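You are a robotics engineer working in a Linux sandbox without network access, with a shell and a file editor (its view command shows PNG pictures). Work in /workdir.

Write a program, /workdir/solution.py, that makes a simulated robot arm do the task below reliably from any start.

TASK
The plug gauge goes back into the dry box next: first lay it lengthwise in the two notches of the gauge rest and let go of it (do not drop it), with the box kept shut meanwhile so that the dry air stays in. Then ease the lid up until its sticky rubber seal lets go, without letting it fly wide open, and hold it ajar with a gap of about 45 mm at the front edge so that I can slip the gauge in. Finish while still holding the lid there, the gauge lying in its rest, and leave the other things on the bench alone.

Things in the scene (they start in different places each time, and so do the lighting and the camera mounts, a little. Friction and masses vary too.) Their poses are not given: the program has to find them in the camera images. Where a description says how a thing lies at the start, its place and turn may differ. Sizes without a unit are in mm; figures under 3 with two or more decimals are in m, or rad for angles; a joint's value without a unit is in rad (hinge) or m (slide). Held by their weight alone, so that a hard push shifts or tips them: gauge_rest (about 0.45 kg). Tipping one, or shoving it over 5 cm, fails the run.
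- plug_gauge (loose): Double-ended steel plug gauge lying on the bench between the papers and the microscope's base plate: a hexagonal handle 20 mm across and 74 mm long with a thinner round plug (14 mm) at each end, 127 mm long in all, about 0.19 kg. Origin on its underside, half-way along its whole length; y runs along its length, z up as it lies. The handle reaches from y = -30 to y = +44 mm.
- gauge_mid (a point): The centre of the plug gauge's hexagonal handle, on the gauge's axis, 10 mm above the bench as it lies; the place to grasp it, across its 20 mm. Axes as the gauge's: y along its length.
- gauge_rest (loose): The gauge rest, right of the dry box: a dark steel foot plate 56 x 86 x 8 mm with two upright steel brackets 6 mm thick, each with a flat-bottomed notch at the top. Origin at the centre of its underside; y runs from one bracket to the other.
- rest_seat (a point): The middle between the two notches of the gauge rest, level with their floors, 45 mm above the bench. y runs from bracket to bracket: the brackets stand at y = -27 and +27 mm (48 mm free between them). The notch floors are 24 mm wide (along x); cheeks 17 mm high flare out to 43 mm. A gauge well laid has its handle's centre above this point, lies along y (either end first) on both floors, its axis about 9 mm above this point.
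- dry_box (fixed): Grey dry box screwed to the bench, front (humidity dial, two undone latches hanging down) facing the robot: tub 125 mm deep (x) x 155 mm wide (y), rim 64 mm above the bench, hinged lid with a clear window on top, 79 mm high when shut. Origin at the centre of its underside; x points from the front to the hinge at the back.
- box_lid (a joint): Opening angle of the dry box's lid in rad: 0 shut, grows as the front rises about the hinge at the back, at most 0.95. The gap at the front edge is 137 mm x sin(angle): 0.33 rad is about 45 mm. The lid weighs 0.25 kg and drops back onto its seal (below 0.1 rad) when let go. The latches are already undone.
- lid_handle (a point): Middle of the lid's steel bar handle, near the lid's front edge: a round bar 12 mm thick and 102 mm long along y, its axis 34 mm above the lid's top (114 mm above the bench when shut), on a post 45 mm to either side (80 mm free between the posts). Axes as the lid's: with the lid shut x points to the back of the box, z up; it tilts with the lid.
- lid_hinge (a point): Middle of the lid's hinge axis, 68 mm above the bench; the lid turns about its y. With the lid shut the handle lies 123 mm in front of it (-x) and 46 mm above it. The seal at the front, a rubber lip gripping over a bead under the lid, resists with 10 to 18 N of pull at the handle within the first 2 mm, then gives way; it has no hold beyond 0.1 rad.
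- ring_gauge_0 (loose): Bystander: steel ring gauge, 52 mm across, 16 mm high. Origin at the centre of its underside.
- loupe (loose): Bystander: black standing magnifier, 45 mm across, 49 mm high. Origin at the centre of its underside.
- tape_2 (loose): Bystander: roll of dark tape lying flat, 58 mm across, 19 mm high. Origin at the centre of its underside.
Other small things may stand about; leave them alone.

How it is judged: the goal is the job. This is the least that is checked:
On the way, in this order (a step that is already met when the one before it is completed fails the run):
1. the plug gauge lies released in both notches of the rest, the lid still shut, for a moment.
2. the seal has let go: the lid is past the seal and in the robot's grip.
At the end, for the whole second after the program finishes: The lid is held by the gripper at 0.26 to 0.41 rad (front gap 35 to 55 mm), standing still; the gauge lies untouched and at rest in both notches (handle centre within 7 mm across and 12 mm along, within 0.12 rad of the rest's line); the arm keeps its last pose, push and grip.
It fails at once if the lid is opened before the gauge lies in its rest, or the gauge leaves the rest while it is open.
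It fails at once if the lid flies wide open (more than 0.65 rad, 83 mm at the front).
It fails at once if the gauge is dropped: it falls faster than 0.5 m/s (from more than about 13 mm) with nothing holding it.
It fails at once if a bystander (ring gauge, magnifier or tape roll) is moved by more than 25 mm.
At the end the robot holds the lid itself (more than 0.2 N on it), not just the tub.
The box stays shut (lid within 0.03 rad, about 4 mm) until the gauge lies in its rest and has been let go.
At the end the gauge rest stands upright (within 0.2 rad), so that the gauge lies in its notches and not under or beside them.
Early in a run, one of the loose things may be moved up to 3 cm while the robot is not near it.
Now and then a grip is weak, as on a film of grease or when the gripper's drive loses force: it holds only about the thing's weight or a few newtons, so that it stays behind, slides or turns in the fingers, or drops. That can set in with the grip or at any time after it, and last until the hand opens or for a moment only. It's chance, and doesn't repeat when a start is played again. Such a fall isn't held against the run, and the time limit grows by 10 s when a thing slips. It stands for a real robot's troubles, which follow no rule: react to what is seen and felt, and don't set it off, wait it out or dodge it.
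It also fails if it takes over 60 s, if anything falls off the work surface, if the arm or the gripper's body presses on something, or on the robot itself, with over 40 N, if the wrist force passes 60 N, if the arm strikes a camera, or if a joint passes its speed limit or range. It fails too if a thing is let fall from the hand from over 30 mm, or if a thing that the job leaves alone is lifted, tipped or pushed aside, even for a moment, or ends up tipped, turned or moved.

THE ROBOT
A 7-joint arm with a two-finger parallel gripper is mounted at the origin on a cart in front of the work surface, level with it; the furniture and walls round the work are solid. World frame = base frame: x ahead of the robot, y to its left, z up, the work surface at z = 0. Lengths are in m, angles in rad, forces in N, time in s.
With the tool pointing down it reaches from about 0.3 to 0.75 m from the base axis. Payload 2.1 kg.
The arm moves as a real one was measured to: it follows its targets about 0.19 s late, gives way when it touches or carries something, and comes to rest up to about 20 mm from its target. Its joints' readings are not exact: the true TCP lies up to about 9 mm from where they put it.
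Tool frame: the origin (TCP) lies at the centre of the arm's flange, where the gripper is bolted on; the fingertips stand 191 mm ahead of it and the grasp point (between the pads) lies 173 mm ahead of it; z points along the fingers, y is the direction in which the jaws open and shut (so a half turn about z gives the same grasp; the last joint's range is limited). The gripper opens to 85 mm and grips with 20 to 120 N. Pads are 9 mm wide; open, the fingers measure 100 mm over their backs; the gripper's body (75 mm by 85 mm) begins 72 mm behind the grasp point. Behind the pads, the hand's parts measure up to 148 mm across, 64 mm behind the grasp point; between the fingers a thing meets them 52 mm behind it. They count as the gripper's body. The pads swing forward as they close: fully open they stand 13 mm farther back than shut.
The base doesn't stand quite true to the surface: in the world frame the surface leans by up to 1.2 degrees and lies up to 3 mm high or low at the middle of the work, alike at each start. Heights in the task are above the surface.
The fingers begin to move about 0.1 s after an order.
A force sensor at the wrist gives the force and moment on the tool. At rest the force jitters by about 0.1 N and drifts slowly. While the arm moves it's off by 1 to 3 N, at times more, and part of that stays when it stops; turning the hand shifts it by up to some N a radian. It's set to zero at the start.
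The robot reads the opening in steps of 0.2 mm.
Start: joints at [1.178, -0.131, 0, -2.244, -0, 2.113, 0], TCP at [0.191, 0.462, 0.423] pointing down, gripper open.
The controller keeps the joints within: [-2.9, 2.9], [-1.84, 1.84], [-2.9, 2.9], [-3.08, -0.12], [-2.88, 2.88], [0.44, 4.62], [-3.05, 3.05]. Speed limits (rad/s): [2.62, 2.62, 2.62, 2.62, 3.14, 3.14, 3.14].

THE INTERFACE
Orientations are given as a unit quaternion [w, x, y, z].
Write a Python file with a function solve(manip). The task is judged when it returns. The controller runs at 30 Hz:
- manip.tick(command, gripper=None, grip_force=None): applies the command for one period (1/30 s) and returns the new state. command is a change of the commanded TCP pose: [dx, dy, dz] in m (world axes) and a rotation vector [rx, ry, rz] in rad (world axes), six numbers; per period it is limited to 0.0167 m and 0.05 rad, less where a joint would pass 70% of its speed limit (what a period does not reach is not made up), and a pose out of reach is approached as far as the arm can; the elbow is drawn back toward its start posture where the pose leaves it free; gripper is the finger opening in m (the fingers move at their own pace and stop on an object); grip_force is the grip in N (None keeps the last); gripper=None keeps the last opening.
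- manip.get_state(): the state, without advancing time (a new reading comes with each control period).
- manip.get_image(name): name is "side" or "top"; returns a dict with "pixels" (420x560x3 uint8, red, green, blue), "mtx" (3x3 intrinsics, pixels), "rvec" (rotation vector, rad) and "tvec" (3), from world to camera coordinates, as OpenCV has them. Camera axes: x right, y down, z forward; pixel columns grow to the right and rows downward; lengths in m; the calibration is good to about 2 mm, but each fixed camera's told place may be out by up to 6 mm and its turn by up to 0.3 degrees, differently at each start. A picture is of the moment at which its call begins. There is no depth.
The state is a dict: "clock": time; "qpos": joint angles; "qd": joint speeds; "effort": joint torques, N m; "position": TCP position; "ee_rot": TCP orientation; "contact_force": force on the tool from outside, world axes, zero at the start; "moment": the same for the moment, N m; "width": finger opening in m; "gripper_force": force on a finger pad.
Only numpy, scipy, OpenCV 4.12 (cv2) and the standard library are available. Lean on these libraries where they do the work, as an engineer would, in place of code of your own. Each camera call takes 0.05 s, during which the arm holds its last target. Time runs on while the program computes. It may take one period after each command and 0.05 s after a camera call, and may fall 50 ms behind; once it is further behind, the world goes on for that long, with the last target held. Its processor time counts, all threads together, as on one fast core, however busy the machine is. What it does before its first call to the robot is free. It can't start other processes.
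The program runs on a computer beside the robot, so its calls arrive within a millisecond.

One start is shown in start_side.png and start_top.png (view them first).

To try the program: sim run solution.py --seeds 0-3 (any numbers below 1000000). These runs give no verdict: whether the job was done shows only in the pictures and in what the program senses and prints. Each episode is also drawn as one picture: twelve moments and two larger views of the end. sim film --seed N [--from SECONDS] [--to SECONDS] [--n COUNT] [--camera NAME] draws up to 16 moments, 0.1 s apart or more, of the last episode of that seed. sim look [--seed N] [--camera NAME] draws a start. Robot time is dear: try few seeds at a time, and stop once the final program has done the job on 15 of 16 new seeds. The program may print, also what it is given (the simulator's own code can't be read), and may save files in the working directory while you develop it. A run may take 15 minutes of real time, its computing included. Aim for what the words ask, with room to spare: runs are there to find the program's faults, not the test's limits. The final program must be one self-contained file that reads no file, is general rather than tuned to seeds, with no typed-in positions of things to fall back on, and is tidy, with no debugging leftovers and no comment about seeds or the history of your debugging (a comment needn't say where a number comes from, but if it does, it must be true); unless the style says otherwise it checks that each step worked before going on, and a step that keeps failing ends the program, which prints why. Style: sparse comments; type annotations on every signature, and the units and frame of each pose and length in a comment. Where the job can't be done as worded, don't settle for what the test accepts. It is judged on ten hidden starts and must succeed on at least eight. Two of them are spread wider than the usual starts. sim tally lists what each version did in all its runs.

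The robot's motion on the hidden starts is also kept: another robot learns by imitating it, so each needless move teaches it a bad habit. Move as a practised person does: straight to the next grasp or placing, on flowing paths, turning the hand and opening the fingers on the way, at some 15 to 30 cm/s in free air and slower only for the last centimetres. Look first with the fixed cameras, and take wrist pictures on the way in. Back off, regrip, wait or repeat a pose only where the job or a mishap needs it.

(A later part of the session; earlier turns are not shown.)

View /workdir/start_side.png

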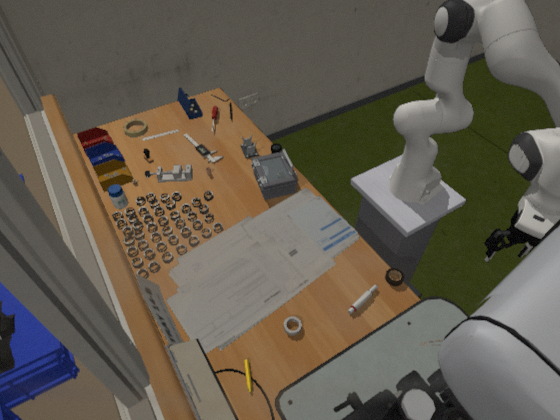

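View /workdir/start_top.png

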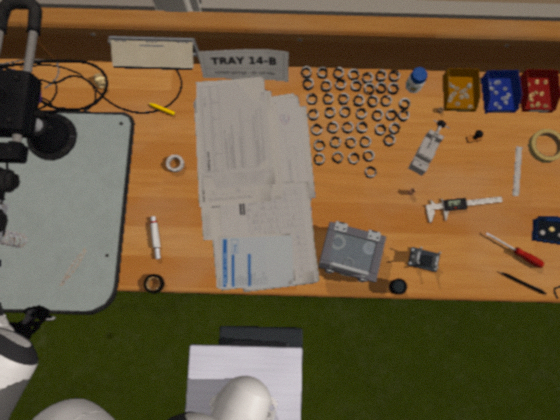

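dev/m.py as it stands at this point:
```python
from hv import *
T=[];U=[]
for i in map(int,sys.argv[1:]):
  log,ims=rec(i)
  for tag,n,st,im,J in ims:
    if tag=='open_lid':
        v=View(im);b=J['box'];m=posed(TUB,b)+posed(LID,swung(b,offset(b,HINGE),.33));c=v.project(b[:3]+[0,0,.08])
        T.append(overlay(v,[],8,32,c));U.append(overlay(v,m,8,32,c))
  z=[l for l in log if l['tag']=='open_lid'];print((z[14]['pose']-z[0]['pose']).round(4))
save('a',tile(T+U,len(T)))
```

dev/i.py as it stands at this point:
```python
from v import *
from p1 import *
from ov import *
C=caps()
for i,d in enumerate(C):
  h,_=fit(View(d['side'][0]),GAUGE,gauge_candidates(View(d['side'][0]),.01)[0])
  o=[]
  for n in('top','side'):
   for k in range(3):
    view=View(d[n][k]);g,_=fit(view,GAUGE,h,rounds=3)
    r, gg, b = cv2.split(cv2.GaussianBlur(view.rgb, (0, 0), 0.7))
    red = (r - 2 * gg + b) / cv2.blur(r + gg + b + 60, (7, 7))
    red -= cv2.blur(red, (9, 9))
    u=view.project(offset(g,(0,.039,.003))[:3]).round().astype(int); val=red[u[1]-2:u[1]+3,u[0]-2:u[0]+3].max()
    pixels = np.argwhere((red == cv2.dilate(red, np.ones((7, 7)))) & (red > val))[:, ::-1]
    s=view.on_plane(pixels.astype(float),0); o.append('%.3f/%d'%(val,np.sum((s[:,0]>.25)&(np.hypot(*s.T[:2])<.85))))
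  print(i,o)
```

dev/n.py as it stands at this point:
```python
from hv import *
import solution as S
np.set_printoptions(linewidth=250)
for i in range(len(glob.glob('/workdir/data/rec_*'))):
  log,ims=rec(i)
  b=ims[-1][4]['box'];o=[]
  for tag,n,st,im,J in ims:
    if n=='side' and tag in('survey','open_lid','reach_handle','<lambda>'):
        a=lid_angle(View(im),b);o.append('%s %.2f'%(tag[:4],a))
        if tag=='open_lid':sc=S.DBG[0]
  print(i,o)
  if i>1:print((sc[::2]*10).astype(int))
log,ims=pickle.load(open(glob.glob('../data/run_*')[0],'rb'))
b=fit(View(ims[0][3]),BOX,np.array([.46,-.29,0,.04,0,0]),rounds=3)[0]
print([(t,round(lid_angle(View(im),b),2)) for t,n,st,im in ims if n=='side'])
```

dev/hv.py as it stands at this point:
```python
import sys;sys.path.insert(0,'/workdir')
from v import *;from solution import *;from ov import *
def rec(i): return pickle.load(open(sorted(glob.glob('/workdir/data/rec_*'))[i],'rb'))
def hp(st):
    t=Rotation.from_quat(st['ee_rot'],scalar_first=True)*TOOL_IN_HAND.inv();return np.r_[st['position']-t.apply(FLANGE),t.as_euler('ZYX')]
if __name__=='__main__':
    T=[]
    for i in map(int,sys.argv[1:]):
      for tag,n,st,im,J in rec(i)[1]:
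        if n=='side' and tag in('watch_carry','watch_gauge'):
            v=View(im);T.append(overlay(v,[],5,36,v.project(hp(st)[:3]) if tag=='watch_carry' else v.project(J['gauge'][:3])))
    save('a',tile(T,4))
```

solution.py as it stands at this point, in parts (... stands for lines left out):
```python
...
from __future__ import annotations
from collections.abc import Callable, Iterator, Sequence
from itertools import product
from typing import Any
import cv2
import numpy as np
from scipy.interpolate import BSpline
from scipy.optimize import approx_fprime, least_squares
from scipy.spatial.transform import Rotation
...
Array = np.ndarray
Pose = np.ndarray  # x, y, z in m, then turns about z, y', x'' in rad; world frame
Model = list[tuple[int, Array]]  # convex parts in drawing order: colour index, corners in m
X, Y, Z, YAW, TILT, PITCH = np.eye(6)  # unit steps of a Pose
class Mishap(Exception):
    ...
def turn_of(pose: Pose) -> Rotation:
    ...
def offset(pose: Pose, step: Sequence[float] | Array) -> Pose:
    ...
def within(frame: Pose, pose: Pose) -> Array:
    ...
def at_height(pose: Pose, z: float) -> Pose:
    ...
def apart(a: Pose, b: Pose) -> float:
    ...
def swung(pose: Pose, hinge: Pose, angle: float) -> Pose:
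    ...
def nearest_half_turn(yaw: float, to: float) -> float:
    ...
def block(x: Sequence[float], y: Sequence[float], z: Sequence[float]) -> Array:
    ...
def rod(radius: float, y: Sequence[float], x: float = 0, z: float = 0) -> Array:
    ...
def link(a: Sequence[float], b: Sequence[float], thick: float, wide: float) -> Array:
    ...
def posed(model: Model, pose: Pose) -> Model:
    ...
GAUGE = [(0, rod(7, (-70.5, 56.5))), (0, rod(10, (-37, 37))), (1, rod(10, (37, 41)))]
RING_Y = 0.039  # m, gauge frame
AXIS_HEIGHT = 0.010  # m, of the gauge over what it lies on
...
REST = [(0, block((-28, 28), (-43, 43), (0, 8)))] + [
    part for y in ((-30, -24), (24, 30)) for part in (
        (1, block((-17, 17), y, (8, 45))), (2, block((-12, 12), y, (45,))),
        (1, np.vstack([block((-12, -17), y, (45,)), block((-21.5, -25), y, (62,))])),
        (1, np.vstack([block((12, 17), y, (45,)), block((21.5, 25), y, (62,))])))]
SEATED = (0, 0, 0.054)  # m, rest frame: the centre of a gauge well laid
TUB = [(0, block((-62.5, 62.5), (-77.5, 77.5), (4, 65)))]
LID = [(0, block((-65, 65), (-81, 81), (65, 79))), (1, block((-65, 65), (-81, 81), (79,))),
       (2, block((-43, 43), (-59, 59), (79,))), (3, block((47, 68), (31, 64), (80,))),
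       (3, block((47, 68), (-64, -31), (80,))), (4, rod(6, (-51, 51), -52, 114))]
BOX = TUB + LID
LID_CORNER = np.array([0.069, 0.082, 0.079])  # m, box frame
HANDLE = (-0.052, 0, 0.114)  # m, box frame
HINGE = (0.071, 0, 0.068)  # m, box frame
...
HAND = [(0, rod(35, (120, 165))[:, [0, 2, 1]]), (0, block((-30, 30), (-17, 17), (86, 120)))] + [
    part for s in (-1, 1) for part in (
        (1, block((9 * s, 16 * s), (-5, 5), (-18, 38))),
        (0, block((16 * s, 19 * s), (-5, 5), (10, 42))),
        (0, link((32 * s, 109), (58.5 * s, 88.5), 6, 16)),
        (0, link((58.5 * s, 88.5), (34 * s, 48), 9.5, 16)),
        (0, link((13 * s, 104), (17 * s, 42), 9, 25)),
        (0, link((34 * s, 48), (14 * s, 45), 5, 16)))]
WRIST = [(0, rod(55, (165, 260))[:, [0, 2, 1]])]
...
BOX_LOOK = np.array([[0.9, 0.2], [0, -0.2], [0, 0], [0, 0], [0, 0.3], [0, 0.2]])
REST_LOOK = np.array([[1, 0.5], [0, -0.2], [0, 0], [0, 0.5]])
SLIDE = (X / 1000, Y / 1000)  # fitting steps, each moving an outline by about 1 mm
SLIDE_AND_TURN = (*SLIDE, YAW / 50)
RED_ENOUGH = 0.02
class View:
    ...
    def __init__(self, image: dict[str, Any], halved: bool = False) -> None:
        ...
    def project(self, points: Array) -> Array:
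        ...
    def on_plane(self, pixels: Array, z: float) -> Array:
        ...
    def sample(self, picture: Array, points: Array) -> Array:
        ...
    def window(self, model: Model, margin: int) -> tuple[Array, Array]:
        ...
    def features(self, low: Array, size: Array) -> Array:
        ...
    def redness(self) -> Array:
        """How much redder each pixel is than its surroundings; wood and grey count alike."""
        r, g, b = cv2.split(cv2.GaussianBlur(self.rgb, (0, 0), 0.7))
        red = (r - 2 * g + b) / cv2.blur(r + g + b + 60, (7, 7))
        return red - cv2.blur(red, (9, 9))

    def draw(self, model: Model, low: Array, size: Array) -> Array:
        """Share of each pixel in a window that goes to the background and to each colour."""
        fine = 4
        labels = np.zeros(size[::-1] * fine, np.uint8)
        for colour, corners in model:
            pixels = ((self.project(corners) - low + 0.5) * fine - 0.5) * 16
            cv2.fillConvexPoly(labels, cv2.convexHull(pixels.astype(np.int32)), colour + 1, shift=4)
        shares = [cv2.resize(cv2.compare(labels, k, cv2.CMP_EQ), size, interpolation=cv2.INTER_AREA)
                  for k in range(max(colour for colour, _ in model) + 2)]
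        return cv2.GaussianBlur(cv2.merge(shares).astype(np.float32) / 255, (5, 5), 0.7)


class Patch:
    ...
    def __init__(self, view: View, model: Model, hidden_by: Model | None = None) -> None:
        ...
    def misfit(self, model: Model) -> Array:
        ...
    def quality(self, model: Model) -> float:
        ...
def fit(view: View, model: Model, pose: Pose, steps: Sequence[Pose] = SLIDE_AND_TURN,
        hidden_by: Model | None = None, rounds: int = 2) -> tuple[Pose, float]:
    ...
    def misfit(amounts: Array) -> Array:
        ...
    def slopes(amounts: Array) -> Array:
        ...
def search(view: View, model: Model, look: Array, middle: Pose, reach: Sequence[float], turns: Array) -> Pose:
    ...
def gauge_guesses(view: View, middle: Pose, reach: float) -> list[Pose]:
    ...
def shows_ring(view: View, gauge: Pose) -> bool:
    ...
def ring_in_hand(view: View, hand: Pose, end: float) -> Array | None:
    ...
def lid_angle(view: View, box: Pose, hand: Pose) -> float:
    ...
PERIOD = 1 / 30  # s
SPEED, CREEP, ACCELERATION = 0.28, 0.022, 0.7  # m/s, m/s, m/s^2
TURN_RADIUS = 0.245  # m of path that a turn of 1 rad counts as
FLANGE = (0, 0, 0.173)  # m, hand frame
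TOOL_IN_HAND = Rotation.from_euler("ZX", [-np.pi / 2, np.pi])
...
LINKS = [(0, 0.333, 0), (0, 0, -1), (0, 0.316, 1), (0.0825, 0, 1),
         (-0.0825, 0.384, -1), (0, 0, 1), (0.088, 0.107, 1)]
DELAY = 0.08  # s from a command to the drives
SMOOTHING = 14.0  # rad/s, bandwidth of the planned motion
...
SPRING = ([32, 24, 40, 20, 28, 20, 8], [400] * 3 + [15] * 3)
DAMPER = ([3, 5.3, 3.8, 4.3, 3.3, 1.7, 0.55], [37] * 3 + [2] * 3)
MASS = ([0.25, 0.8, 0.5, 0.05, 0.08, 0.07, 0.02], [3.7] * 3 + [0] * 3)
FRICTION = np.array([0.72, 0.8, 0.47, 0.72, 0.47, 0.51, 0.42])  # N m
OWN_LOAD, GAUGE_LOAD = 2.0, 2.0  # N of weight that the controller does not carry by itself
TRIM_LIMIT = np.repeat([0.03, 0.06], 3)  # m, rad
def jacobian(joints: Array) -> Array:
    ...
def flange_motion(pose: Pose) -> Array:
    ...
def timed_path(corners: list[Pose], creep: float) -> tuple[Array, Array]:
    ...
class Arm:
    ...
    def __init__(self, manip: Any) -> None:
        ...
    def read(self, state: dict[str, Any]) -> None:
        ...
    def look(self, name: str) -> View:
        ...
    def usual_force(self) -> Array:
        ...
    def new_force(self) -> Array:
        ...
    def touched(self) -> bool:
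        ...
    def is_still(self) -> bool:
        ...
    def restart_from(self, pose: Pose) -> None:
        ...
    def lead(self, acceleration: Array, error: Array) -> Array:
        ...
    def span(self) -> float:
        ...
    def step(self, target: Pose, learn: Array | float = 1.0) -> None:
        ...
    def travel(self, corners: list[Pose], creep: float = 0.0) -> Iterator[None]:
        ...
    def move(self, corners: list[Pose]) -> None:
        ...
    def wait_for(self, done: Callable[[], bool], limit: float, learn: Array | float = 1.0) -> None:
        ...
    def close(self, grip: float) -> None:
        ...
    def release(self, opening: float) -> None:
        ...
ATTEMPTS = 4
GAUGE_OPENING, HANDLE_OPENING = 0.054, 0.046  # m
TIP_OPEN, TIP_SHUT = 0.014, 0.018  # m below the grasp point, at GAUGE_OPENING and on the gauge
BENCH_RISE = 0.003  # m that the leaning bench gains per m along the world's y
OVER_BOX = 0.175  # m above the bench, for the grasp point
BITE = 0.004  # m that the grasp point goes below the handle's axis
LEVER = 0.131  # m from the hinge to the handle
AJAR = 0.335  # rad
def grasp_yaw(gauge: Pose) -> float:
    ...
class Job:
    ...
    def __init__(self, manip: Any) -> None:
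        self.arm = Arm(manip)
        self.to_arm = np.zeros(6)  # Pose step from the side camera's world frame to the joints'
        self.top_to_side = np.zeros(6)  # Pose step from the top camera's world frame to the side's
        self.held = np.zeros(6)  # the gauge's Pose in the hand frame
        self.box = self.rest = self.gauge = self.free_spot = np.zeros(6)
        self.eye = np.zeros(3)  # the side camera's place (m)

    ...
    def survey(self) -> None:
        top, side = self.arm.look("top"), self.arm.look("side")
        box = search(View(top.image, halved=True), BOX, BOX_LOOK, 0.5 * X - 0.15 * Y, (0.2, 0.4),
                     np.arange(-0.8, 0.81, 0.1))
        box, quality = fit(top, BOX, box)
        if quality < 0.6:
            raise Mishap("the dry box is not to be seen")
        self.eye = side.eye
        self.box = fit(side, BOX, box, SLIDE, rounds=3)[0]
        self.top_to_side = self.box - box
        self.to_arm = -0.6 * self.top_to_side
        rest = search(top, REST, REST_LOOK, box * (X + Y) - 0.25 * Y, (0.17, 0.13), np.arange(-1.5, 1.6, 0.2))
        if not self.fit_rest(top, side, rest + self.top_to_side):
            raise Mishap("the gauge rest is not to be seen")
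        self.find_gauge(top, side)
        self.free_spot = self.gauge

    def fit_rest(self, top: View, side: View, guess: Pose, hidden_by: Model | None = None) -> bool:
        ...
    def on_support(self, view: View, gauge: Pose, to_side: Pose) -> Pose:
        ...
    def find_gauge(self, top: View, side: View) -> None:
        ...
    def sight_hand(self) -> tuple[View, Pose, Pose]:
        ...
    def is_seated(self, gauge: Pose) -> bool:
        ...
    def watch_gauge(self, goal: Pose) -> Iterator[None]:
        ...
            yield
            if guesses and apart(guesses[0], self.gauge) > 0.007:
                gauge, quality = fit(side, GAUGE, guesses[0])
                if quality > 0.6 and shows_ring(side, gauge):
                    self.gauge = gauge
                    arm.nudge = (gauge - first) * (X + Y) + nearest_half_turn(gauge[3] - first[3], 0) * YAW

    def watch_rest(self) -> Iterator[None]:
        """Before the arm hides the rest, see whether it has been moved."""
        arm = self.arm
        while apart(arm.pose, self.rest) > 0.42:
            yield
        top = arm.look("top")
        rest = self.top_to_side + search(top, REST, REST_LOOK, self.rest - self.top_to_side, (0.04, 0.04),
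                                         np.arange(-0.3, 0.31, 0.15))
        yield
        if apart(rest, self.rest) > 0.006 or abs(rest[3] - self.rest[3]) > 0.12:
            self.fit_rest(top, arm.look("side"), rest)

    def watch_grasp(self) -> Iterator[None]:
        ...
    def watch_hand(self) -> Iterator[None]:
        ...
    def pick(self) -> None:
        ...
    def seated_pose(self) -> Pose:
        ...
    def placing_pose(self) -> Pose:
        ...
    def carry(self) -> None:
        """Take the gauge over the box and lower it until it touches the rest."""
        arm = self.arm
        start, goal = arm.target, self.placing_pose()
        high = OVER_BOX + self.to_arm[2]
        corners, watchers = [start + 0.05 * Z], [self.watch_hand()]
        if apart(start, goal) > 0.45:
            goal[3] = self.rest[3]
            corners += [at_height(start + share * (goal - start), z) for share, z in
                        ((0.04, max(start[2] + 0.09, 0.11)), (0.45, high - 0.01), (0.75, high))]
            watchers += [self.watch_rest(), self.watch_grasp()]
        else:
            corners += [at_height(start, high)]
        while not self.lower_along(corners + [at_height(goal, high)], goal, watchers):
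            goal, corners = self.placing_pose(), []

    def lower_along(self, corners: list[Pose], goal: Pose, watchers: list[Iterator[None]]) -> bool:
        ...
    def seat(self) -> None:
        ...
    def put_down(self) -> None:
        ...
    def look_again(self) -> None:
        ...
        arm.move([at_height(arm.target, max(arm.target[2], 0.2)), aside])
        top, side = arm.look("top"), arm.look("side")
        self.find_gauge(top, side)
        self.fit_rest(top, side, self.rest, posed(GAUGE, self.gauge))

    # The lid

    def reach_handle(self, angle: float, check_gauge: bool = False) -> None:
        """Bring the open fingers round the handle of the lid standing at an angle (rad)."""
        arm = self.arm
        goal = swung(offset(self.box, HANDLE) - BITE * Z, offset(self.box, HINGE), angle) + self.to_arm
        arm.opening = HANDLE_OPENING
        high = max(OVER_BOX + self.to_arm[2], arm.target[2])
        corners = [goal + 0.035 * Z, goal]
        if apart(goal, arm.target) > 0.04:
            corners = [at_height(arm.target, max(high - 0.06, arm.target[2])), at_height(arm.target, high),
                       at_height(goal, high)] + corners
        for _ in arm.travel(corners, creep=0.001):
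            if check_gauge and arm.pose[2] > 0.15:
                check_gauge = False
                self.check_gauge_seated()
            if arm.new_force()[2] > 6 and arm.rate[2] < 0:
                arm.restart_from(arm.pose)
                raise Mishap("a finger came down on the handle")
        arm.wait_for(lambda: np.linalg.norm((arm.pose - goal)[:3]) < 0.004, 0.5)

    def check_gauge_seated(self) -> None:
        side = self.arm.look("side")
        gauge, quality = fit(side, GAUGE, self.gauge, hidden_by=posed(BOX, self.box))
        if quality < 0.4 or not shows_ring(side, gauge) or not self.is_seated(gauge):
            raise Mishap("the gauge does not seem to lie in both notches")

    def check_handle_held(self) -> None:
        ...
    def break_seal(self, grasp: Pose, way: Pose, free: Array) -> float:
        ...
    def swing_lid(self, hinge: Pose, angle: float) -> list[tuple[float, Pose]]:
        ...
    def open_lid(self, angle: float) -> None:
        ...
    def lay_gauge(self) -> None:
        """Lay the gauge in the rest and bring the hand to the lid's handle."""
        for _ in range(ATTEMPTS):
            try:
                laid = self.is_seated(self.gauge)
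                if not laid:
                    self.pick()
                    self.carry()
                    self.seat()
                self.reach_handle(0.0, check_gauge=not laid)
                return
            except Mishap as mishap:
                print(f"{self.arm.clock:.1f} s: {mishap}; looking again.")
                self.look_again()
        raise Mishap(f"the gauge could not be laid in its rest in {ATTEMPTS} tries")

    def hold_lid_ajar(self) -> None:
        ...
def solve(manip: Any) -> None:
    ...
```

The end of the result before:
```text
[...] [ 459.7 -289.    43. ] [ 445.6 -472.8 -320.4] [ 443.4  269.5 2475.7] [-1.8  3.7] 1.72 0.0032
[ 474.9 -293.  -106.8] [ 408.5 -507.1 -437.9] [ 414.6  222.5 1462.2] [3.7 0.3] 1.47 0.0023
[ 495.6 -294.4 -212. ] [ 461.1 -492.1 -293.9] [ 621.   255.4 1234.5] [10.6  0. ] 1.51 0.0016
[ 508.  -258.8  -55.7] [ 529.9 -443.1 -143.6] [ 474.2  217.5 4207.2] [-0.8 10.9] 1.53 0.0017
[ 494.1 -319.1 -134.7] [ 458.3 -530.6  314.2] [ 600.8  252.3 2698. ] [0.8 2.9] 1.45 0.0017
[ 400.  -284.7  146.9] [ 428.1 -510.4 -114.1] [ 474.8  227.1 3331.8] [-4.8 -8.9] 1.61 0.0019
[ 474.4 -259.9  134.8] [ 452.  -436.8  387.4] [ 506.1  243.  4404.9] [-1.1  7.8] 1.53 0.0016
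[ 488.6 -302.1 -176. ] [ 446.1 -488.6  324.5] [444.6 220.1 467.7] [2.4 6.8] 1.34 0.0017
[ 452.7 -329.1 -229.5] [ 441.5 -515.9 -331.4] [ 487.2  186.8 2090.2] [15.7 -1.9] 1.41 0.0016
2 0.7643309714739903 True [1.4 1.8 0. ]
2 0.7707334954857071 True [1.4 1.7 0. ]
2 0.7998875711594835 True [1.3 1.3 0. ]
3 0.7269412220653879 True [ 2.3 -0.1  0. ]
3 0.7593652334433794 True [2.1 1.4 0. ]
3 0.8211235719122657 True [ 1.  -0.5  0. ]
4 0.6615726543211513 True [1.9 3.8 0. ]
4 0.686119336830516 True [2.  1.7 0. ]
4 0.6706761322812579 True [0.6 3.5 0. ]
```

```bash
cd /workdir/dev; cat > p.py <<'E'
from hv import *
import cProfile,pstats
class M:
    def __init__(s,d):s.d=d
    def get_state(s):return s.d['state']
    def get_image(s,n):return s.d[n][0]
C=caps();p=cProfile.Profile();p.enable()
for d in C[:4]: Job(M(d)).survey()
p.disable();pstats.Stats(p).sort_stats('tottime').print_stats(14);pstats.Stats(p).sort_stats('cumtime').print_stats('solution',10)
E
python3 p.py | cut -c1-130 | grep -v '^$'
```

```bash
cd /workdir; time sim run dev/rec.py --seeds 2-7
```

```text
         175715 function calls (175667 primitive calls) in 6.869 seconds
   Ordered by: internal time
   List reduced from 288 to 14 due to restriction <14>
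   ncalls  tottime  percall  cumtime  percall filename:lineno(function)
     4540    2.792    0.001    2.792    0.001 {compare}
      132    2.101    0.016    2.101    0.016 {matchTemplate}
     6589    0.279    0.000    0.279    0.000 /workdir/solution.py:145(project)
     4540    0.207    0.000    0.207    0.000 {resize}
      817    0.177    0.000    3.185    0.004 /workdir/solution.py:207(misfit)
     1001    0.141    0.000    3.401    0.003 /workdir/solution.py:179(draw)
     1113    0.089    0.000    0.089    0.000 {GaussianBlur}
     1029    0.080    0.000    0.101    0.000 /workdir/solution.py:29(turn_of)
        4    0.068    0.017    0.350    0.087 /workdir/solution.py:255(gauge_guesses)
    10825    0.062    0.000    0.062    0.000 {method 'astype' of 'numpy.ndarray' objects}
     1017    0.059    0.000    0.158    0.000 /workdir/solution.py:82(posed)
     6317    0.038    0.000    0.038    0.000 {fillConvexPoly}
       68    0.038    0.001    0.038    0.001 {split}
         175715 function calls (175667 primitive calls) in 6.869 seconds
   Ordered by: cumulative time
   List reduced from 288 to 33 due to restriction <'solution'>
   List reduced from 33 to 10 due to restriction <10>
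   ncalls  tottime  percall  cumtime  percall filename:lineno(function)
        4    0.001    0.000    6.867    1.717 /workdir/solution.py:515(survey)
       24    0.003    0.000    3.901    0.163 /workdir/solution.py:218(fit)
     1001    0.141    0.000    3.401    0.003 /workdir/solution.py:179(draw)
      793    0.018    0.000    3.236    0.004 /workdir/solution.py:222(misfit)
      817    0.177    0.000    3.185    0.004 /workdir/solution.py:207(misfit)
        8    0.018    0.002    2.522    0.315 /workdir/solution.py:237(search)
      152    0.001    0.000    2.364    0.016 /workdir/solution.py:225(slopes)
        4    0.003    0.001    1.056    0.264 /workdir/solution.py:552(find_gauge)
        4    0.000    0.000    0.559    0.140 /workdir/solution.py:532(fit_rest)
        4    0.068    0.017    0.350    0.087 /workdir/solution.py:255(gauge_guesses)
```

```text
seed 2: ran (18.47 s, 0.78 s of it while the program computed)
  peaks (forces smoothed over 0.04 s; joint_speed as a share of its limit): {'wrist_N': 13.21, 'joint_speed': 0.45}
  printed:
    0.0 survey t=0.88 box 499.0 -267.8 -204.3 rest 512.3 -446.4 -431.6 gauge 587.2 319.7 4717.6 t2s 7.7 13.1
    4.5 pick gauge 587.2 319.7 10.0 4717.6 z 5.6 w 18.4
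    10.0 carry rest 521.1 -419.9 -422.2 held 1.9 -9.0 3141.6 -84.1 to_arm -12.2 -18.6 5.6 off 0.7 0.4 -0.4 -1.1 f [-0.9  1.   4. ]
    11.1 is_seated True -0.5 8.9 0.0 -1.2
    16.6 swing_lid by 0.27 tilt 0.304 min fz -2.4
    16.6 lid_angle 0.36
    end 16.7
seed 3: ran (50.49 s, 1.89 s of it while the program computed)
  peaks (forces smoothed over 0.04 s; joint_speed as a share of its limit): {'wrist_N': 13.13, 'joint_speed': 0.3}
  printed:
    6.3 s: the gauge sits badly between the fingers; looking again.
    19.9 s: the gauge sits badly between the fingers; looking again.
    32.5 s: the fingers did not close on the gauge's handle; looking again.
    41.3 s: the gauge sits badly between the fingers; looking again.
    Stopped the gauge could not be laid in its rest in 4 tries
    0.0 survey t=0.96 box 459.7 -289.0 43.0 rest 445.6 -472.8 -320.4 gauge 443.4 269.3 2475.0 t2s -1.8 3.7
    4.2 pick gauge 443.4 269.3 10.0 2475.0 z 5.2 w 18.4
    13.7 look_again 444.7 272.5 10.0 2461.5
    17.7 pick gauge 444.7 272.5 10.0 2461.5 z 5.2 w 18.4
    27.2 look_again 328.9 -311.4 10.0 2743.3
    34.3 look_again 446.3 275.4 10.0 2446.1
    39.2 pick gauge 446.3 275.4 10.0 2446.1 z 5.2 w 18.4
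    48.6 look_again 448.5 278.6 10.0 2417.8
    end 48.8
seed 4: ran (16.03 s, 0.77 s of it while the program computed)
  peaks (forces smoothed over 0.04 s; joint_speed as a share of its limit): {'wrist_N': 13.37, 'joint_speed': 0.31}
  printed:
    0.0 survey t=0.87 box 495.6 -294.5 -212.0 rest 461.4 -491.2 -293.9 gauge 621.1 255.4 1233.8 t2s 10.5 -0.0
    4.6 pick gauge 621.1 255.4 10.0 1233.8 z 5.1 w 18.4
    9.2 carry rest 461.4 -491.2 -293.9 held -7.6 -9.1 0.0 50.9 to_arm -3.4 -7.0 5.1 off 1.1 0.2 -0.0 -4.0 f [-0.3  0.4  2.3]
    10.2 is_seated True 1.6 0.0 0.0 21.5
    14.2 swing_lid by 0.26 tilt 0.290 min fz -1.6
    14.2 lid_angle 0.36
    end 14.3
seed 5: ran (15.45 s, 0.78 s of it while the program computed)
  peaks (forces smoothed over 0.04 s; joint_speed as a share of its limit): {'wrist_N': 13.42, 'joint_speed': 0.3}
  printed:
    0.0 survey t=0.83 box 475.0 -292.8 -106.8 rest 408.6 -507.3 -437.9 gauge 414.6 222.5 1464.1 t2s 3.8 0.5
    4.1 pick gauge 414.6 222.5 10.0 1464.1 z 4.9 w 18.4
    8.6 carry rest 408.6 -507.3 -437.9 held -4.7 -8.7 0.0 85.4 to_arm -1.4 -4.9 4.9 off 0.8 0.8 0.2 -1.7 f [-0.3  1.1  3.4]
    9.6 is_seated True -0.8 -5.3 0.0 28.6
    13.6 swing_lid by 0.26 tilt 0.298 min fz -1.6
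    13.6 lid_angle 0.42
    end 13.7
seed 6: ran (16.09 s, 1.46 s of it while the program computed)
  peaks (forces smoothed over 0.04 s; joint_speed as a share of its limit): {'wrist_N': 13.38, 'joint_speed': 0.38}
  printed:
    0.0 survey t=1.56 box 507.9 -259.5 -55.7 rest 530.0 -443.1 -143.6 gauge 474.1 217.2 4204.4 t2s -1.0 10.2
    5.1 pick gauge 474.1 217.2 10.0 4204.4 z 4.9 w 18.4
    9.3 carry rest 530.0 -443.1 -143.6 held -2.1 -8.4 3141.6 -98.7 to_arm 0.3 -10.9 4.9 off 0.3 0.8 -0.1 -3.1 f [0.1 0.3 2.6]
    10.3 is_seated True -0.0 4.7 0.0 16.6
    14.3 swing_lid by 0.26 tilt 0.299 min fz -3.4
    14.3 lid_angle 0.36
    end 14.4
seed 7: ran (16.05 s, 0.6 s of it while the program computed)
  peaks (forces smoothed over 0.04 s; joint_speed as a share of its limit): {'wrist_N': 13.18, 'joint_speed': 0.38}
  printed:
    0.0 survey t=0.70 box 494.0 -319.1 -134.7 rest 458.2 -530.7 314.2 gauge 600.9 252.5 2697.0 t2s 0.7 2.9
    4.4 pick gauge 600.9 252.5 10.0 2697.0 z 5.0 w 18.4
    9.2 carry rest 481.4 -522.2 322.8 held 0.7 -8.5 0.0 -188.4 to_arm -1.9 -4.8 5.0 off 0.0 -1.2 -0.2 -2.1 f [-0.8  0.7  4.3]
    10.2 is_seated True 0.6 -3.5 0.0 -17.2
    14.2 swing_lid by 0.27 tilt 0.301 min fz -2.0
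    14.2 lid_angle 0.39
    end 14.3
seed 2 drawn, picture: /workdir/pics/film_44_2.png
seed 3 drawn, picture: /workdir/pics/film_44_3.png
seed 4 drawn, picture: /workdir/pics/film_44_4.png
seed 5 drawn, picture: /workdir/pics/film_44_5.png
seed 6 drawn, picture: /workdir/pics/film_44_6.png
seed 7 drawn, picture: /workdir/pics/film_44_7.png
6 run

real	3m55.948s
user	0m0.048s
sys	0m0.018s
```

```bash
cd /workdir/dev; cat > m.py <<'E'
from hv import *
T=[];np.set_printoptions(suppress=True,precision=1)
for i in range(5,11):
  log,ims=rec(i)
  for tag,n,st,im,J in ims:
    if tag=='sight_hand' and hp(st)[3]>.6 and hp(st)[3]<1.4:
        v=View(im);g=hp(st)-J['to_arm'];h,q=fit(v,HAND,g,SLIDE,posed(WRIST,g));end=np.cos(J['held'][3]);r=ring_in_hand(v,h,end)
        print(i,hp(st)[:4]*1e3,(hp(st)-h)[:2]*1e3,q,r*1e3,J['held'][2])
        T.append(overlay(v,posed(HAND+[(0,rod(10,(r[1]*1e3-2,r[1]*1e3+2),0,r[2]*1e3))],h),6,32,v.project(h[:3]+[0,0,.04])))
save('a',tile(T,4))
log,ims=rec(int(sys.argv[1]))
U=[im['pixels'] for tag,n,st,im,J in ims if tag=='look_again']
if U:save('b',tile(U[:4],2))
E
for i in 5 6 7 8 9 10; do python3 -c "
from hv import *
l,m=rec($i);print($i,l[-1]['clock'])"; done; python3 m.py 10
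```

View /workdir/pics/a.png

```text
5 14.05
6 14.6333
7 17.0667
8 14.6917
9 14.65
10 49.0917
5 [410.8   9.6 148.3 908.4] [5.3 1.4] 0.705252712930073 [ 0.  34.2 -5.8] -0.008694128081894122
6 [ 595.8  151.8  126.4 1019.2] [ 1.4 -0.4] 0.7450732442713506 [ 0.  31.4 -7.5] -0.009141660587623331
7 [ 562.5   97.4  147.9 1013.8] [-4.8 -7.5] 0.6218690633570596 [  0.  -37.  -12.1] -0.008973504349848196
8 [484.6 127.3 122.7 910.7] [ 2.8 -5.6] 0.6383607462820536 [  0.  -40.9 -12.4] -0.008376668364899028
9 [ 516.1 -244.9  178.6 1173.4] [3.2 1.1] 0.8019729222371447 [  0.   39.  -15.9] -0.00847213535243765
10 [ 444.7 -111.3  170.4 1048.2] [5.9 0.1] 0.6644776591229461 [  0.   65.  -35.5] -0.008657117458938542
10 [ 445.4 -108.8  170.2 1050.7] [6.  0.6] 0.660610410014707 [  0.   64.6 -33.9] -0.008659265318511074
10 [ 446.1 -105.7  169.9 1050. ] [5.9 0.7] 0.6806518421799959 [  0.   64.8 -32.5] -0.00878847625920048
```

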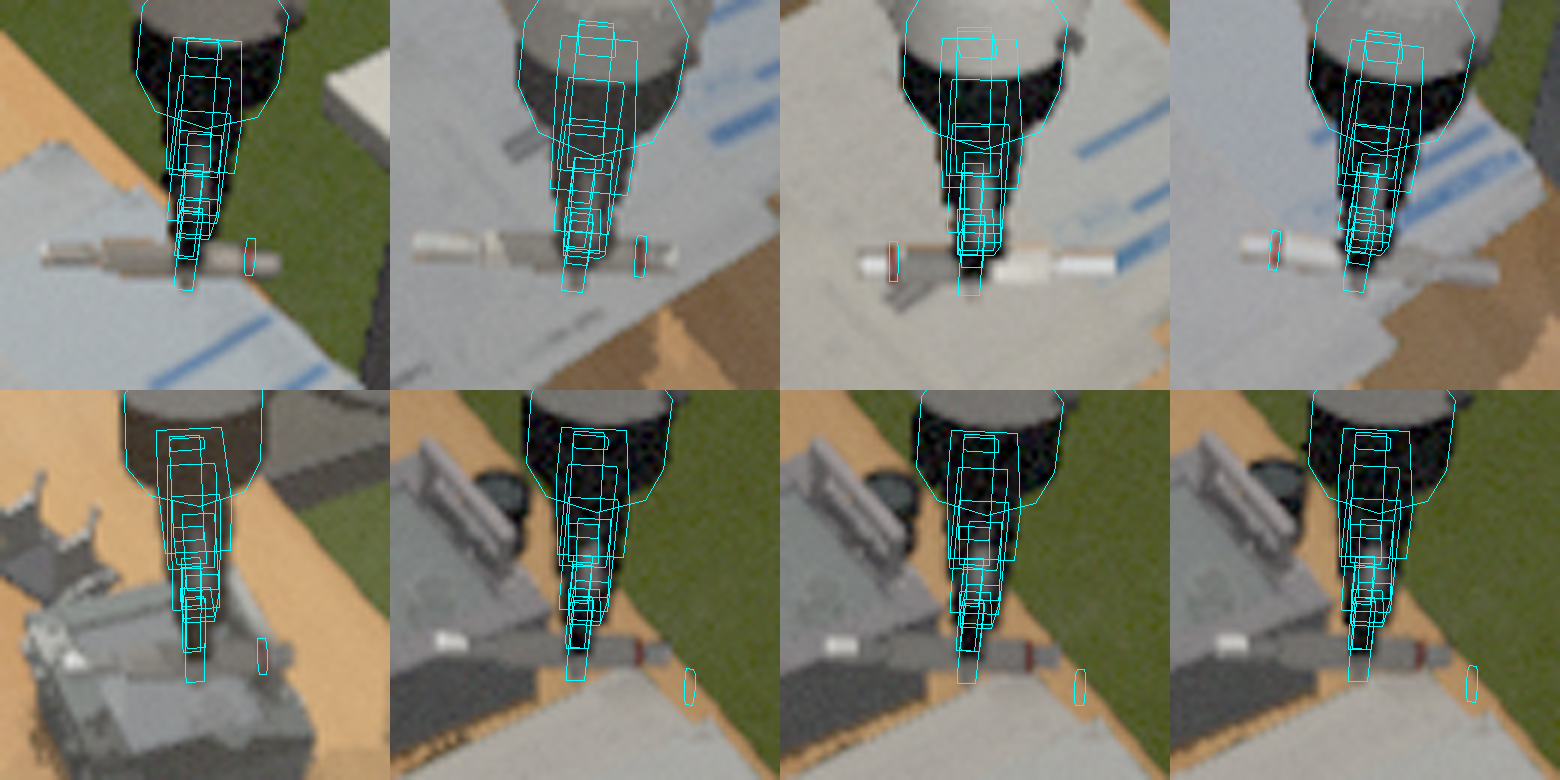

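```bash
cd /workdir/dev; python3 - <<'E'
s=open('../solution.py').read()
s=s.replace("red = (r - 2 * g + b) / cv2.blur(r + g + b + 60, (7, 7))\n","red = np.maximum((r - 2 * g + b) / cv2.blur(r + g + b + 60, (7, 7)), -0.005)\n")
s=s.replace("cv2.compare(labels, k, cv2.CMP_EQ), size,","(labels == k) * np.uint8(255), size,")
open('../solution.py','w').write(s)
E
python3 m.py 10 | tail -3; python3 i.py >/dev/null; cat > ev.py <<'E'
from hv import *
np.set_printoptions(suppress=True,precision=1,linewidth=220)
T=[]
for i in map(int,sys.argv[1:]):
  log,ims=rec(i);o=[];J=ims[-1][4];seat=offset(J['rest'],SEATED)
  for tag,n,st,im,K in ims:
    v=View(im)
    if tag in('sight_hand','watch_carry') and n=='side' and apart(hp(st),seat)<.1:
        g=hp(st)-K['to_arm'];h,q=fit(v,HAND,g,SLIDE,posed(WRIST,g));o.append('D%s %.2f'%((hp(st)-h)[:2]*1e3,q));last=(v,h)
    if tag in('check_gauge_seated','open_lid','reach_handle'):
        g,q=fit(v,GAUGE,J['gauge'],hidden_by=posed(BOX,J['box'])+posed(HAND,hp(st)-J['to_arm']));o.append('%s%s %.2f'%(tag[0],within(seat,g)[:2]*1e3,q))
        if tag!='open_lid':a=overlay(v,posed(GAUGE,g)+posed(REST,J['rest'])[2::4],10,18)
        else:b=overlay(v,posed(GAUGE,g)+posed(REST,J['rest'])[2::4],10,18)
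  T+=[overlay(last[0],posed(HAND,last[1]),7,26)[:370,:370],a,b]
  print(i,' | '.join(o))
save('a',tile([cv2.resize(t,(290,290)) for t in T],6))
E
python3 ev.py 2 3 4 5 6 7 8 9
```

View /workdir/pics/a.png

```text
10 [ 444.7 -111.3  170.4 1048.2] [5.9 0.1] 0.6644776591229461 [  0.   34.  -10.2] -0.008657117458938542
10 [ 445.4 -108.8  170.2 1050.7] [6.  0.6] 0.660610410014707 [  0.   33.8 -11.3] -0.008659265318511074
10 [ 446.1 -105.7  169.9 1050. ] [5.9 0.7] 0.6806518421799959 [ 0.  33.2 -8.8] -0.00878847625920048
2 D[ 3.4 -1. ] 0.76 | D[ 3.5 -0.9] 0.76 | r[1.3 1.7] 0.76 | r[1.4 1.7] 0.77 | r[1.3 1.3] 0.80 | o[1.1 0.3] 0.80
3 D[ -1.2 -14.3] 0.75 | D[ -0.8 -15.6] 0.74 | r[2.5 0.4] 0.73 | r[2.1 1.4] 0.76 | r[ 1.  -0.5] 0.82 | o[ 1.2 -1.2] 0.66
4 D[-12.5 -19.1] 0.73 | D[-12.5 -19. ] 0.77 | r[2.8 3.2] 0.68 | r[2.  1.7] 0.68 | r[0.6 3.5] 0.67 | o[4.2 4.8] 0.54
5 D[-1. -4.] 0.77 | D[-1.4 -4.9] 0.74 | c[-0.6 -5.2] 0.69 | o[0.  4.2] 0.76
6 D[-3.6 -6.5] 0.78 | D[-3.4 -7. ] 0.81 | c[ 1.5 -2.7] 0.64 | o[ -1.1 -12.6] 0.53
7 D[-12.2 -18.6] 0.73 | D[-12.2 -18.6] 0.76 | c[-0.9  9.3] 0.62 | o[0.7 6.7] 0.69
8 D[  0.1 -10.6] 0.75 | D[  0.3 -10.9] 0.78 | c[-0.   4.5] 0.68 | o[0.7 5.4] 0.72
9 D[-1.1 -3.8] 0.71 | D[-1.9 -4.8] 0.72 | c[ 0.6 -3.5] 0.82 | o[-1.2 -3.4] 0.84
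```

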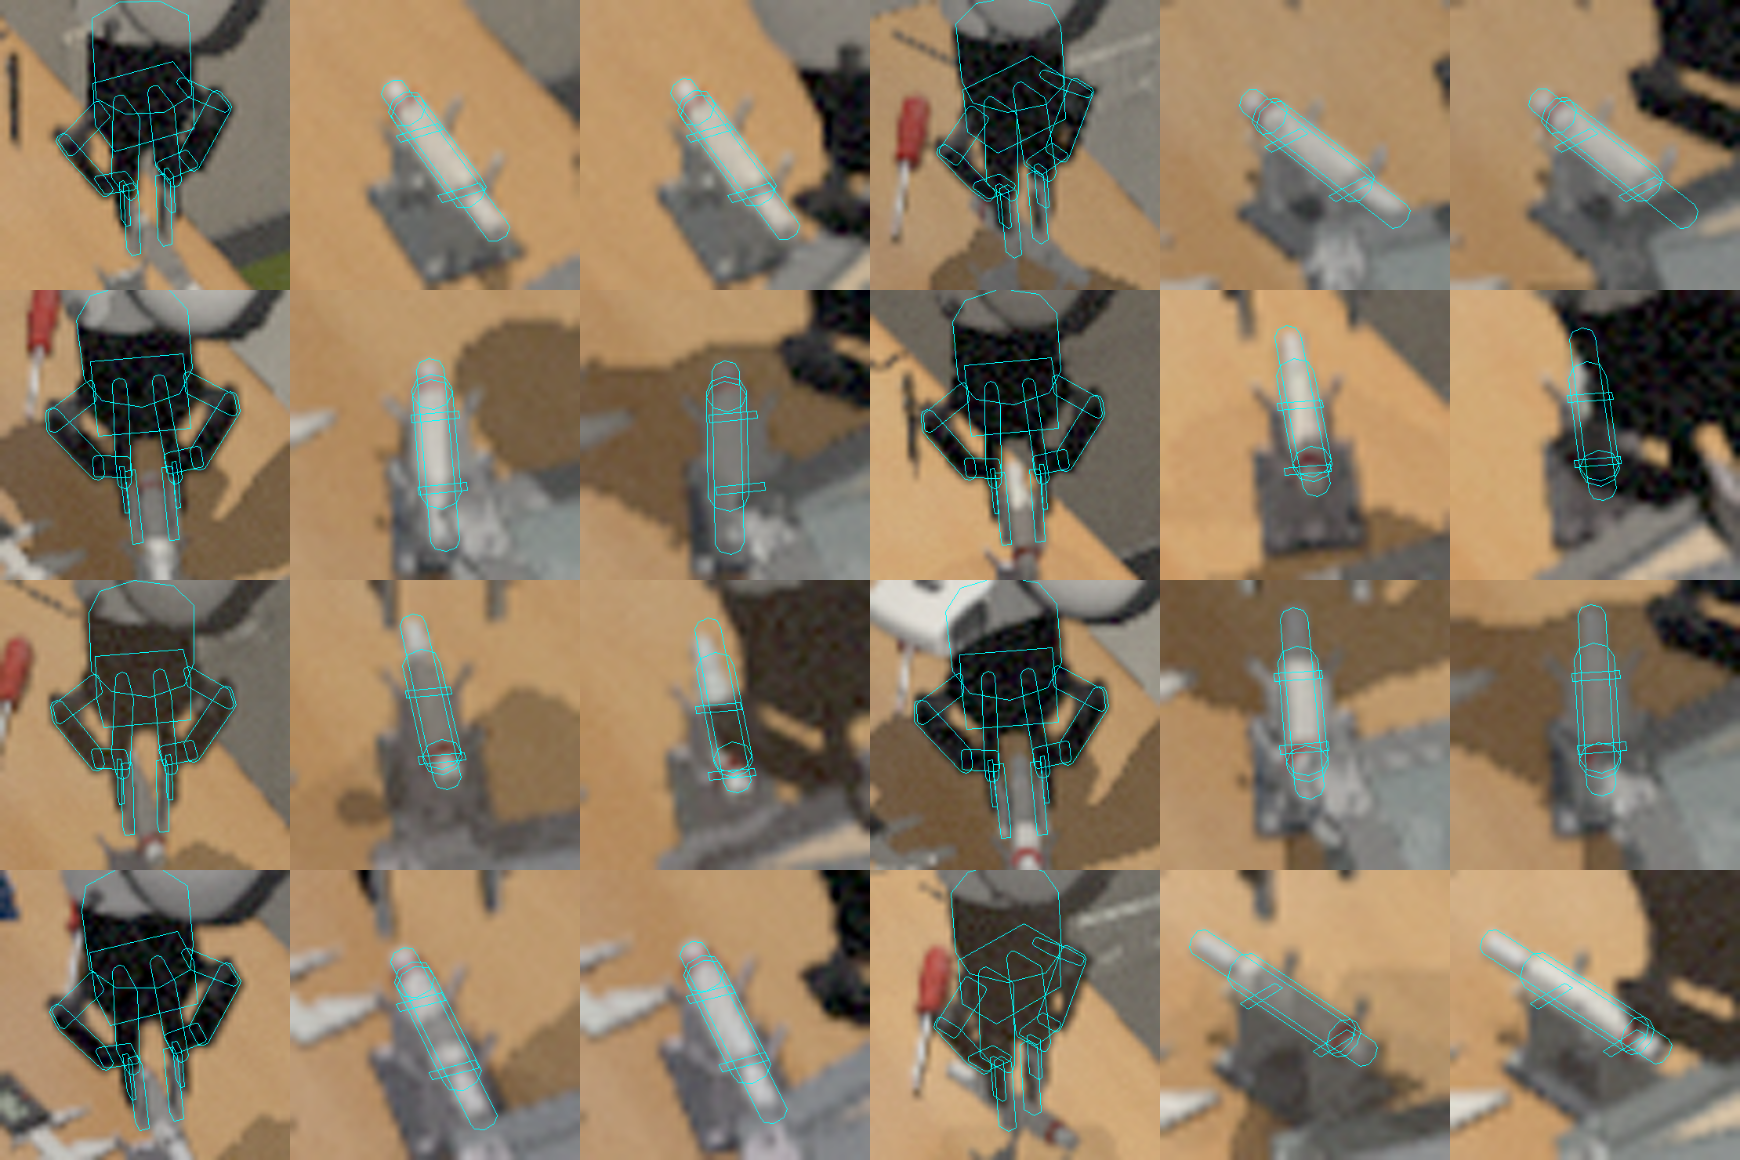

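```bash
cd /workdir/dev; cat > q.py <<'E'
from hv import *
np.set_printoptions(suppress=True,precision=1,linewidth=220)
truth={2:1.3,3:.5,4:3,5:-5.2,6:-1.5,7:8,8:5,9:-3.5}
F=[]
for i in truth:
  log,ims=rec(i);J=ims[-1][4]
  for tag,n,st,im,K in ims:
    if tag in('sight_hand','watch_carry') and n=='side':
        h=hp(st);near=apart(h,J['rest'])<.1
        if near or .6<h[3]<1.4: F.append([i,near,View(im),h-K['to_arm'],J,h])
def mk(p):
    return [(0,rod(p[0],(p[1],165))[:,[0,2,1]]),(0,block((-p[2],p[2]),(-p[3],p[3]),(p[4],120)))]+[q for s in(-1,1) for q in(
     (0,block((p[5]*s,p[6]*s),(-p[7],p[7]),(p[8],42))),(0,link((32*s,p[9]),(p[10]*s,p[11]),p[12],p[13])),(0,link((p[10]*s,p[11]),(p[14]*s,p[15]),p[16],p[17])),
     (0,link((13*s,104),(p[18]*s,p[19]),p[20],p[21])),(0,link((p[14]*s,p[15]),(14*s,p[22]),p[23],p[24])))]
p0=np.array([35,120,30,17,86,16,19,5,10,109,58.5,88.5,6,16,34,48,9.5,16,17,42,9,25,45,5,16.]);p=p0
def hide(f):return posed(WRIST+[(0,rod(13,(-75,75),0,-9))],f[3])
def report(m):
    e=[]
    for f in F:
        f[3],q=fit(f[2],m,f[3],SLIDE,hide(f),rounds=2)
        if f[1]: e.append((f[0],truth[f[0]]+1e3*within(f[4]['rest'],f[4]['rest']+(f[5]-f[3]-f[4]['to_arm']))[1],1e3*within(f[4]['rest'],f[4]['rest']+(f[5]-f[3]-f[4]['to_arm']))[0],q))
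    e=np.array(e);print(e[:,1],e[:,1].mean(),e[:,1].std(),'lat',e[:,2].mean(),e[:,2].std(),e[:,3].min())
report(HAND);report(mk(p))
for it in range(2):
    PT=[Patch(f[2],posed(mk(p),f[3]),hide(f)) for f in F]
    def r(p):
        m=mk(p);return np.r_[np.concatenate([P.misfit(posed(m,f[3])) for P,f in zip(PT,F)]),(p-p0)*.15]
    p=least_squares(r,p,lambda p:(approx_fprime(p,r,1.)+approx_fprime(p,r,-1.))/2,x_scale=3,max_nfev=6,loss='soft_l1',f_scale=.3).x;print(p);report(mk(p))
E
python3 q.py
```

```text
[-0.4  1.2  0.5  0.5  3.8  3.  -4.2 -4.1 -1.5 -1.5  9.1  8.   4.7  4.4 -3.  -3.4] 1.0769138555688897 3.9903453201157415 lat 0.01279568797259191 0.4585273527755456 0.7137800672715383
[-0.8  1.2  0.4  0.5  3.8  3.  -4.2 -4.1 -1.5 -1.5  9.1  8.   4.6  4.4 -3.  -3.1] 1.0577804590280278 3.9800862248340962 lat -0.020348890646518097 0.45806772185168854 0.6913943896047949
[ 36.6 122.5  28.3  17.3  85.3  17.6  20.9   3.4   6.3 106.2  57.4  89.3   5.1  14.3  35.4  49.6   8.4  21.8  15.7  51.6   8.7  29.2  41.3   7.6  15. ]
[-0.   1.2  1.3  0.7  3.8  3.4 -4.5 -5.8 -0.8 -1.4  8.   8.6  4.6  4.6 -3.5 -3.2] 1.051164505508964 4.116027451839062 lat -0.16121634003817634 0.3229839933147816 0.6826657941725949
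[ 36.7 120.6  28.5  17.3  86.6  17.4  20.8   3.9   6.7 105.4  57.4  89.7   6.6  11.3  35.6  50.    8.2  22.6  15.6  53.8   9.   30.   41.4   6.5  17. ]
[-0.  -0.2  1.3  1.3  3.2  3.2 -5.  -5.8 -1.1 -1.4  7.6  8.2  4.4  4.6 -3.6 -2.4] 0.906618983926898 4.001568029504635 lat -0.2063866451691417 0.39260685358813285 0.6860723001878155
```

```bash
cd /workdir/dev; cat > ft.py <<'E'
from hv import *
T=[]
for i in map(int,sys.argv[1:]):
  log,ims=rec(i);tag,n,st,im,J=ims[-1];v=View(im)
  e=[x for x in ims if x[1]=='top' and x[0] in('watch_carry','watch_rest','survey')][-1]
  r,q=fit(View(e[3]),REST,J['rest']-J['top_to_side']);g=offset(r,SEATED);g[3]=J['gauge'][3]
  X_,Y_=np.meshgrid(np.arange(-30,30,.25),np.arange(-80,80,.25),indexing='ij');P=posed([(0,np.stack([X_,-Y_,0*Y_+57],-1)/1e3)],r)[0][1]
  a=np.dstack([v.sample(np.ascontiguousarray(v.rgb[...,k]),P) for k in range(3)]);a=np.clip(255*(a/200)**.7,0,255).astype(np.uint8)
  s=np.cos(g[3]-r[3])
  for y in(39,56.5,-37,-70.5):c=int((80-s*y)*4);a[:60,c]=a[-60:,c]=(0,255,255)
  cv2.putText(a,str(i)+' %.1f'%(within(r,J['rest']-J['top_to_side'])[1]*1e3),(3,14),0,.5,(0,255,255));T.append(a)
save('a',tile(T,2))
E
python3 ft.py 2 3 4 5 6 7 8 9
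```

View /workdir/pics/a.png

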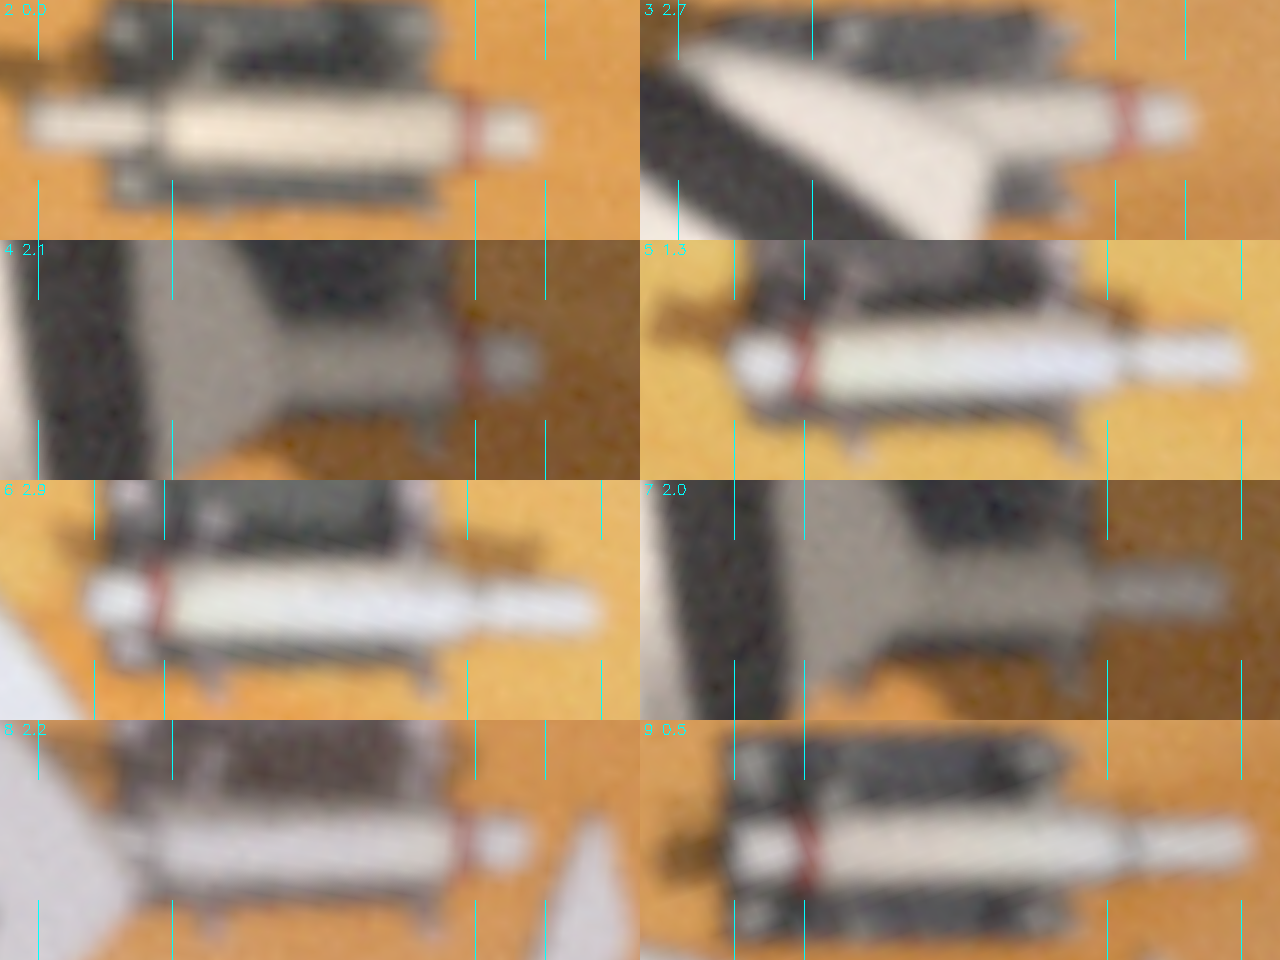

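```bash
cd /workdir/dev; cat > n.py <<'E'
from hv import *
np.set_printoptions(linewidth=250,precision=2,suppress=True)
F=[]
for i in range(2,10):
  log,ims=rec(i);J=ims[-1][4]
  for tag,n,st,im,_ in ims:
    if n=='side' and tag in('survey','open_lid','check_gauge_seated','reach_handle'): F.append((tag=='open_lid',View(im),J['box'],hp(st)-J['to_arm']))
log,ims=pickle.load(open(glob.glob('../data/run_*')[0],'rb'))
b=fit(View(ims[0][3]),BOX,np.array([.46,-.29,0,.04,0,0]),rounds=3)[0]
F.append([(2,View(im),b,hp(st)) for t,n,st,im in ims if n=='side'][-1])
def test(name,tub,lid,region=None):
    o=[]
    for op,v,box,hand in F:
        A=np.arange(0,.55,.015);L=[posed(lid,swung(box,offset(box,HINGE),a)) for a in A];B=[posed(tub,box)+l for l in L]
        R=region and [q for a in(0,.15,.3,.45) for q in posed(region,swung(box,offset(box,HINGE),a))]
        P=Patch(v,B[0]+B[18]+B[-1],posed(HAND+WRIST,hand))
        if R:
            k=(v.draw(R,P.low,P.size)[...,0]<.5);P.backdrop=P.backdrop[k[P.mask]];P.seen=P.seen[k[P.mask]];P.mask&=k
        o.append((op,A[np.argmax([P.quality(b) for b in B])]))
    o=np.array(o);print(name,o[o[:,0]==1,1],o[-1,1],'shut',o[o[:,0]==0,1].max(),o[o[:,0]==0,1].mean().round(3))
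test('base',TUB,LID)
rim=[(5,block((-62,62),(-77,77),(64,)))]
test('rim',TUB+rim,LID)
test('near',TUB+rim,LID,[(0,block((-75,45),(0,90),(55,85)))])
test('nearw',TUB+rim,LID,[(0,block((-55,45),(10,70),(79,)))])
test('side',TUB+rim,[(6,LID[0][1])]+LID[1:])
test('sidenear',TUB+rim,[(6,LID[0][1])]+LID[1:],[(0,block((-75,45),(0,90),(55,85)))])
test('nobar',TUB+rim,LID[:-1])
E
python3 n.py
```

```text
base [0.36 0.3  0.34 0.4  0.36 0.38 0.36 0.38] 0.195 shut 0.045 0.003
rim [0.36 0.34 0.38 0.4  0.36 0.38 0.36 0.38] 0.195 shut 0.045 0.003
near [0.36 0.33 0.4  0.38 0.36 0.39 0.36 0.34] 0.195 shut 0.03 0.016
nearw [0.32 0.33 0.39 0.34 0.34 0.4  0.46 0.34] 0.105 shut 0.39 0.018
side [0.36 0.3  0.38 0.4  0.36 0.38 0.36 0.38] 0.195 shut 0.045 0.003
sidenear [0.36 0.33 0.4  0.38 0.34 0.39 0.34 0.34] 0.195 shut 0.045 0.017
nobar [0.39 0.3  0.4  0.4  0.36 0.42 0.36 0.38] 0.195 shut 0.32999999999999996 0.064
```

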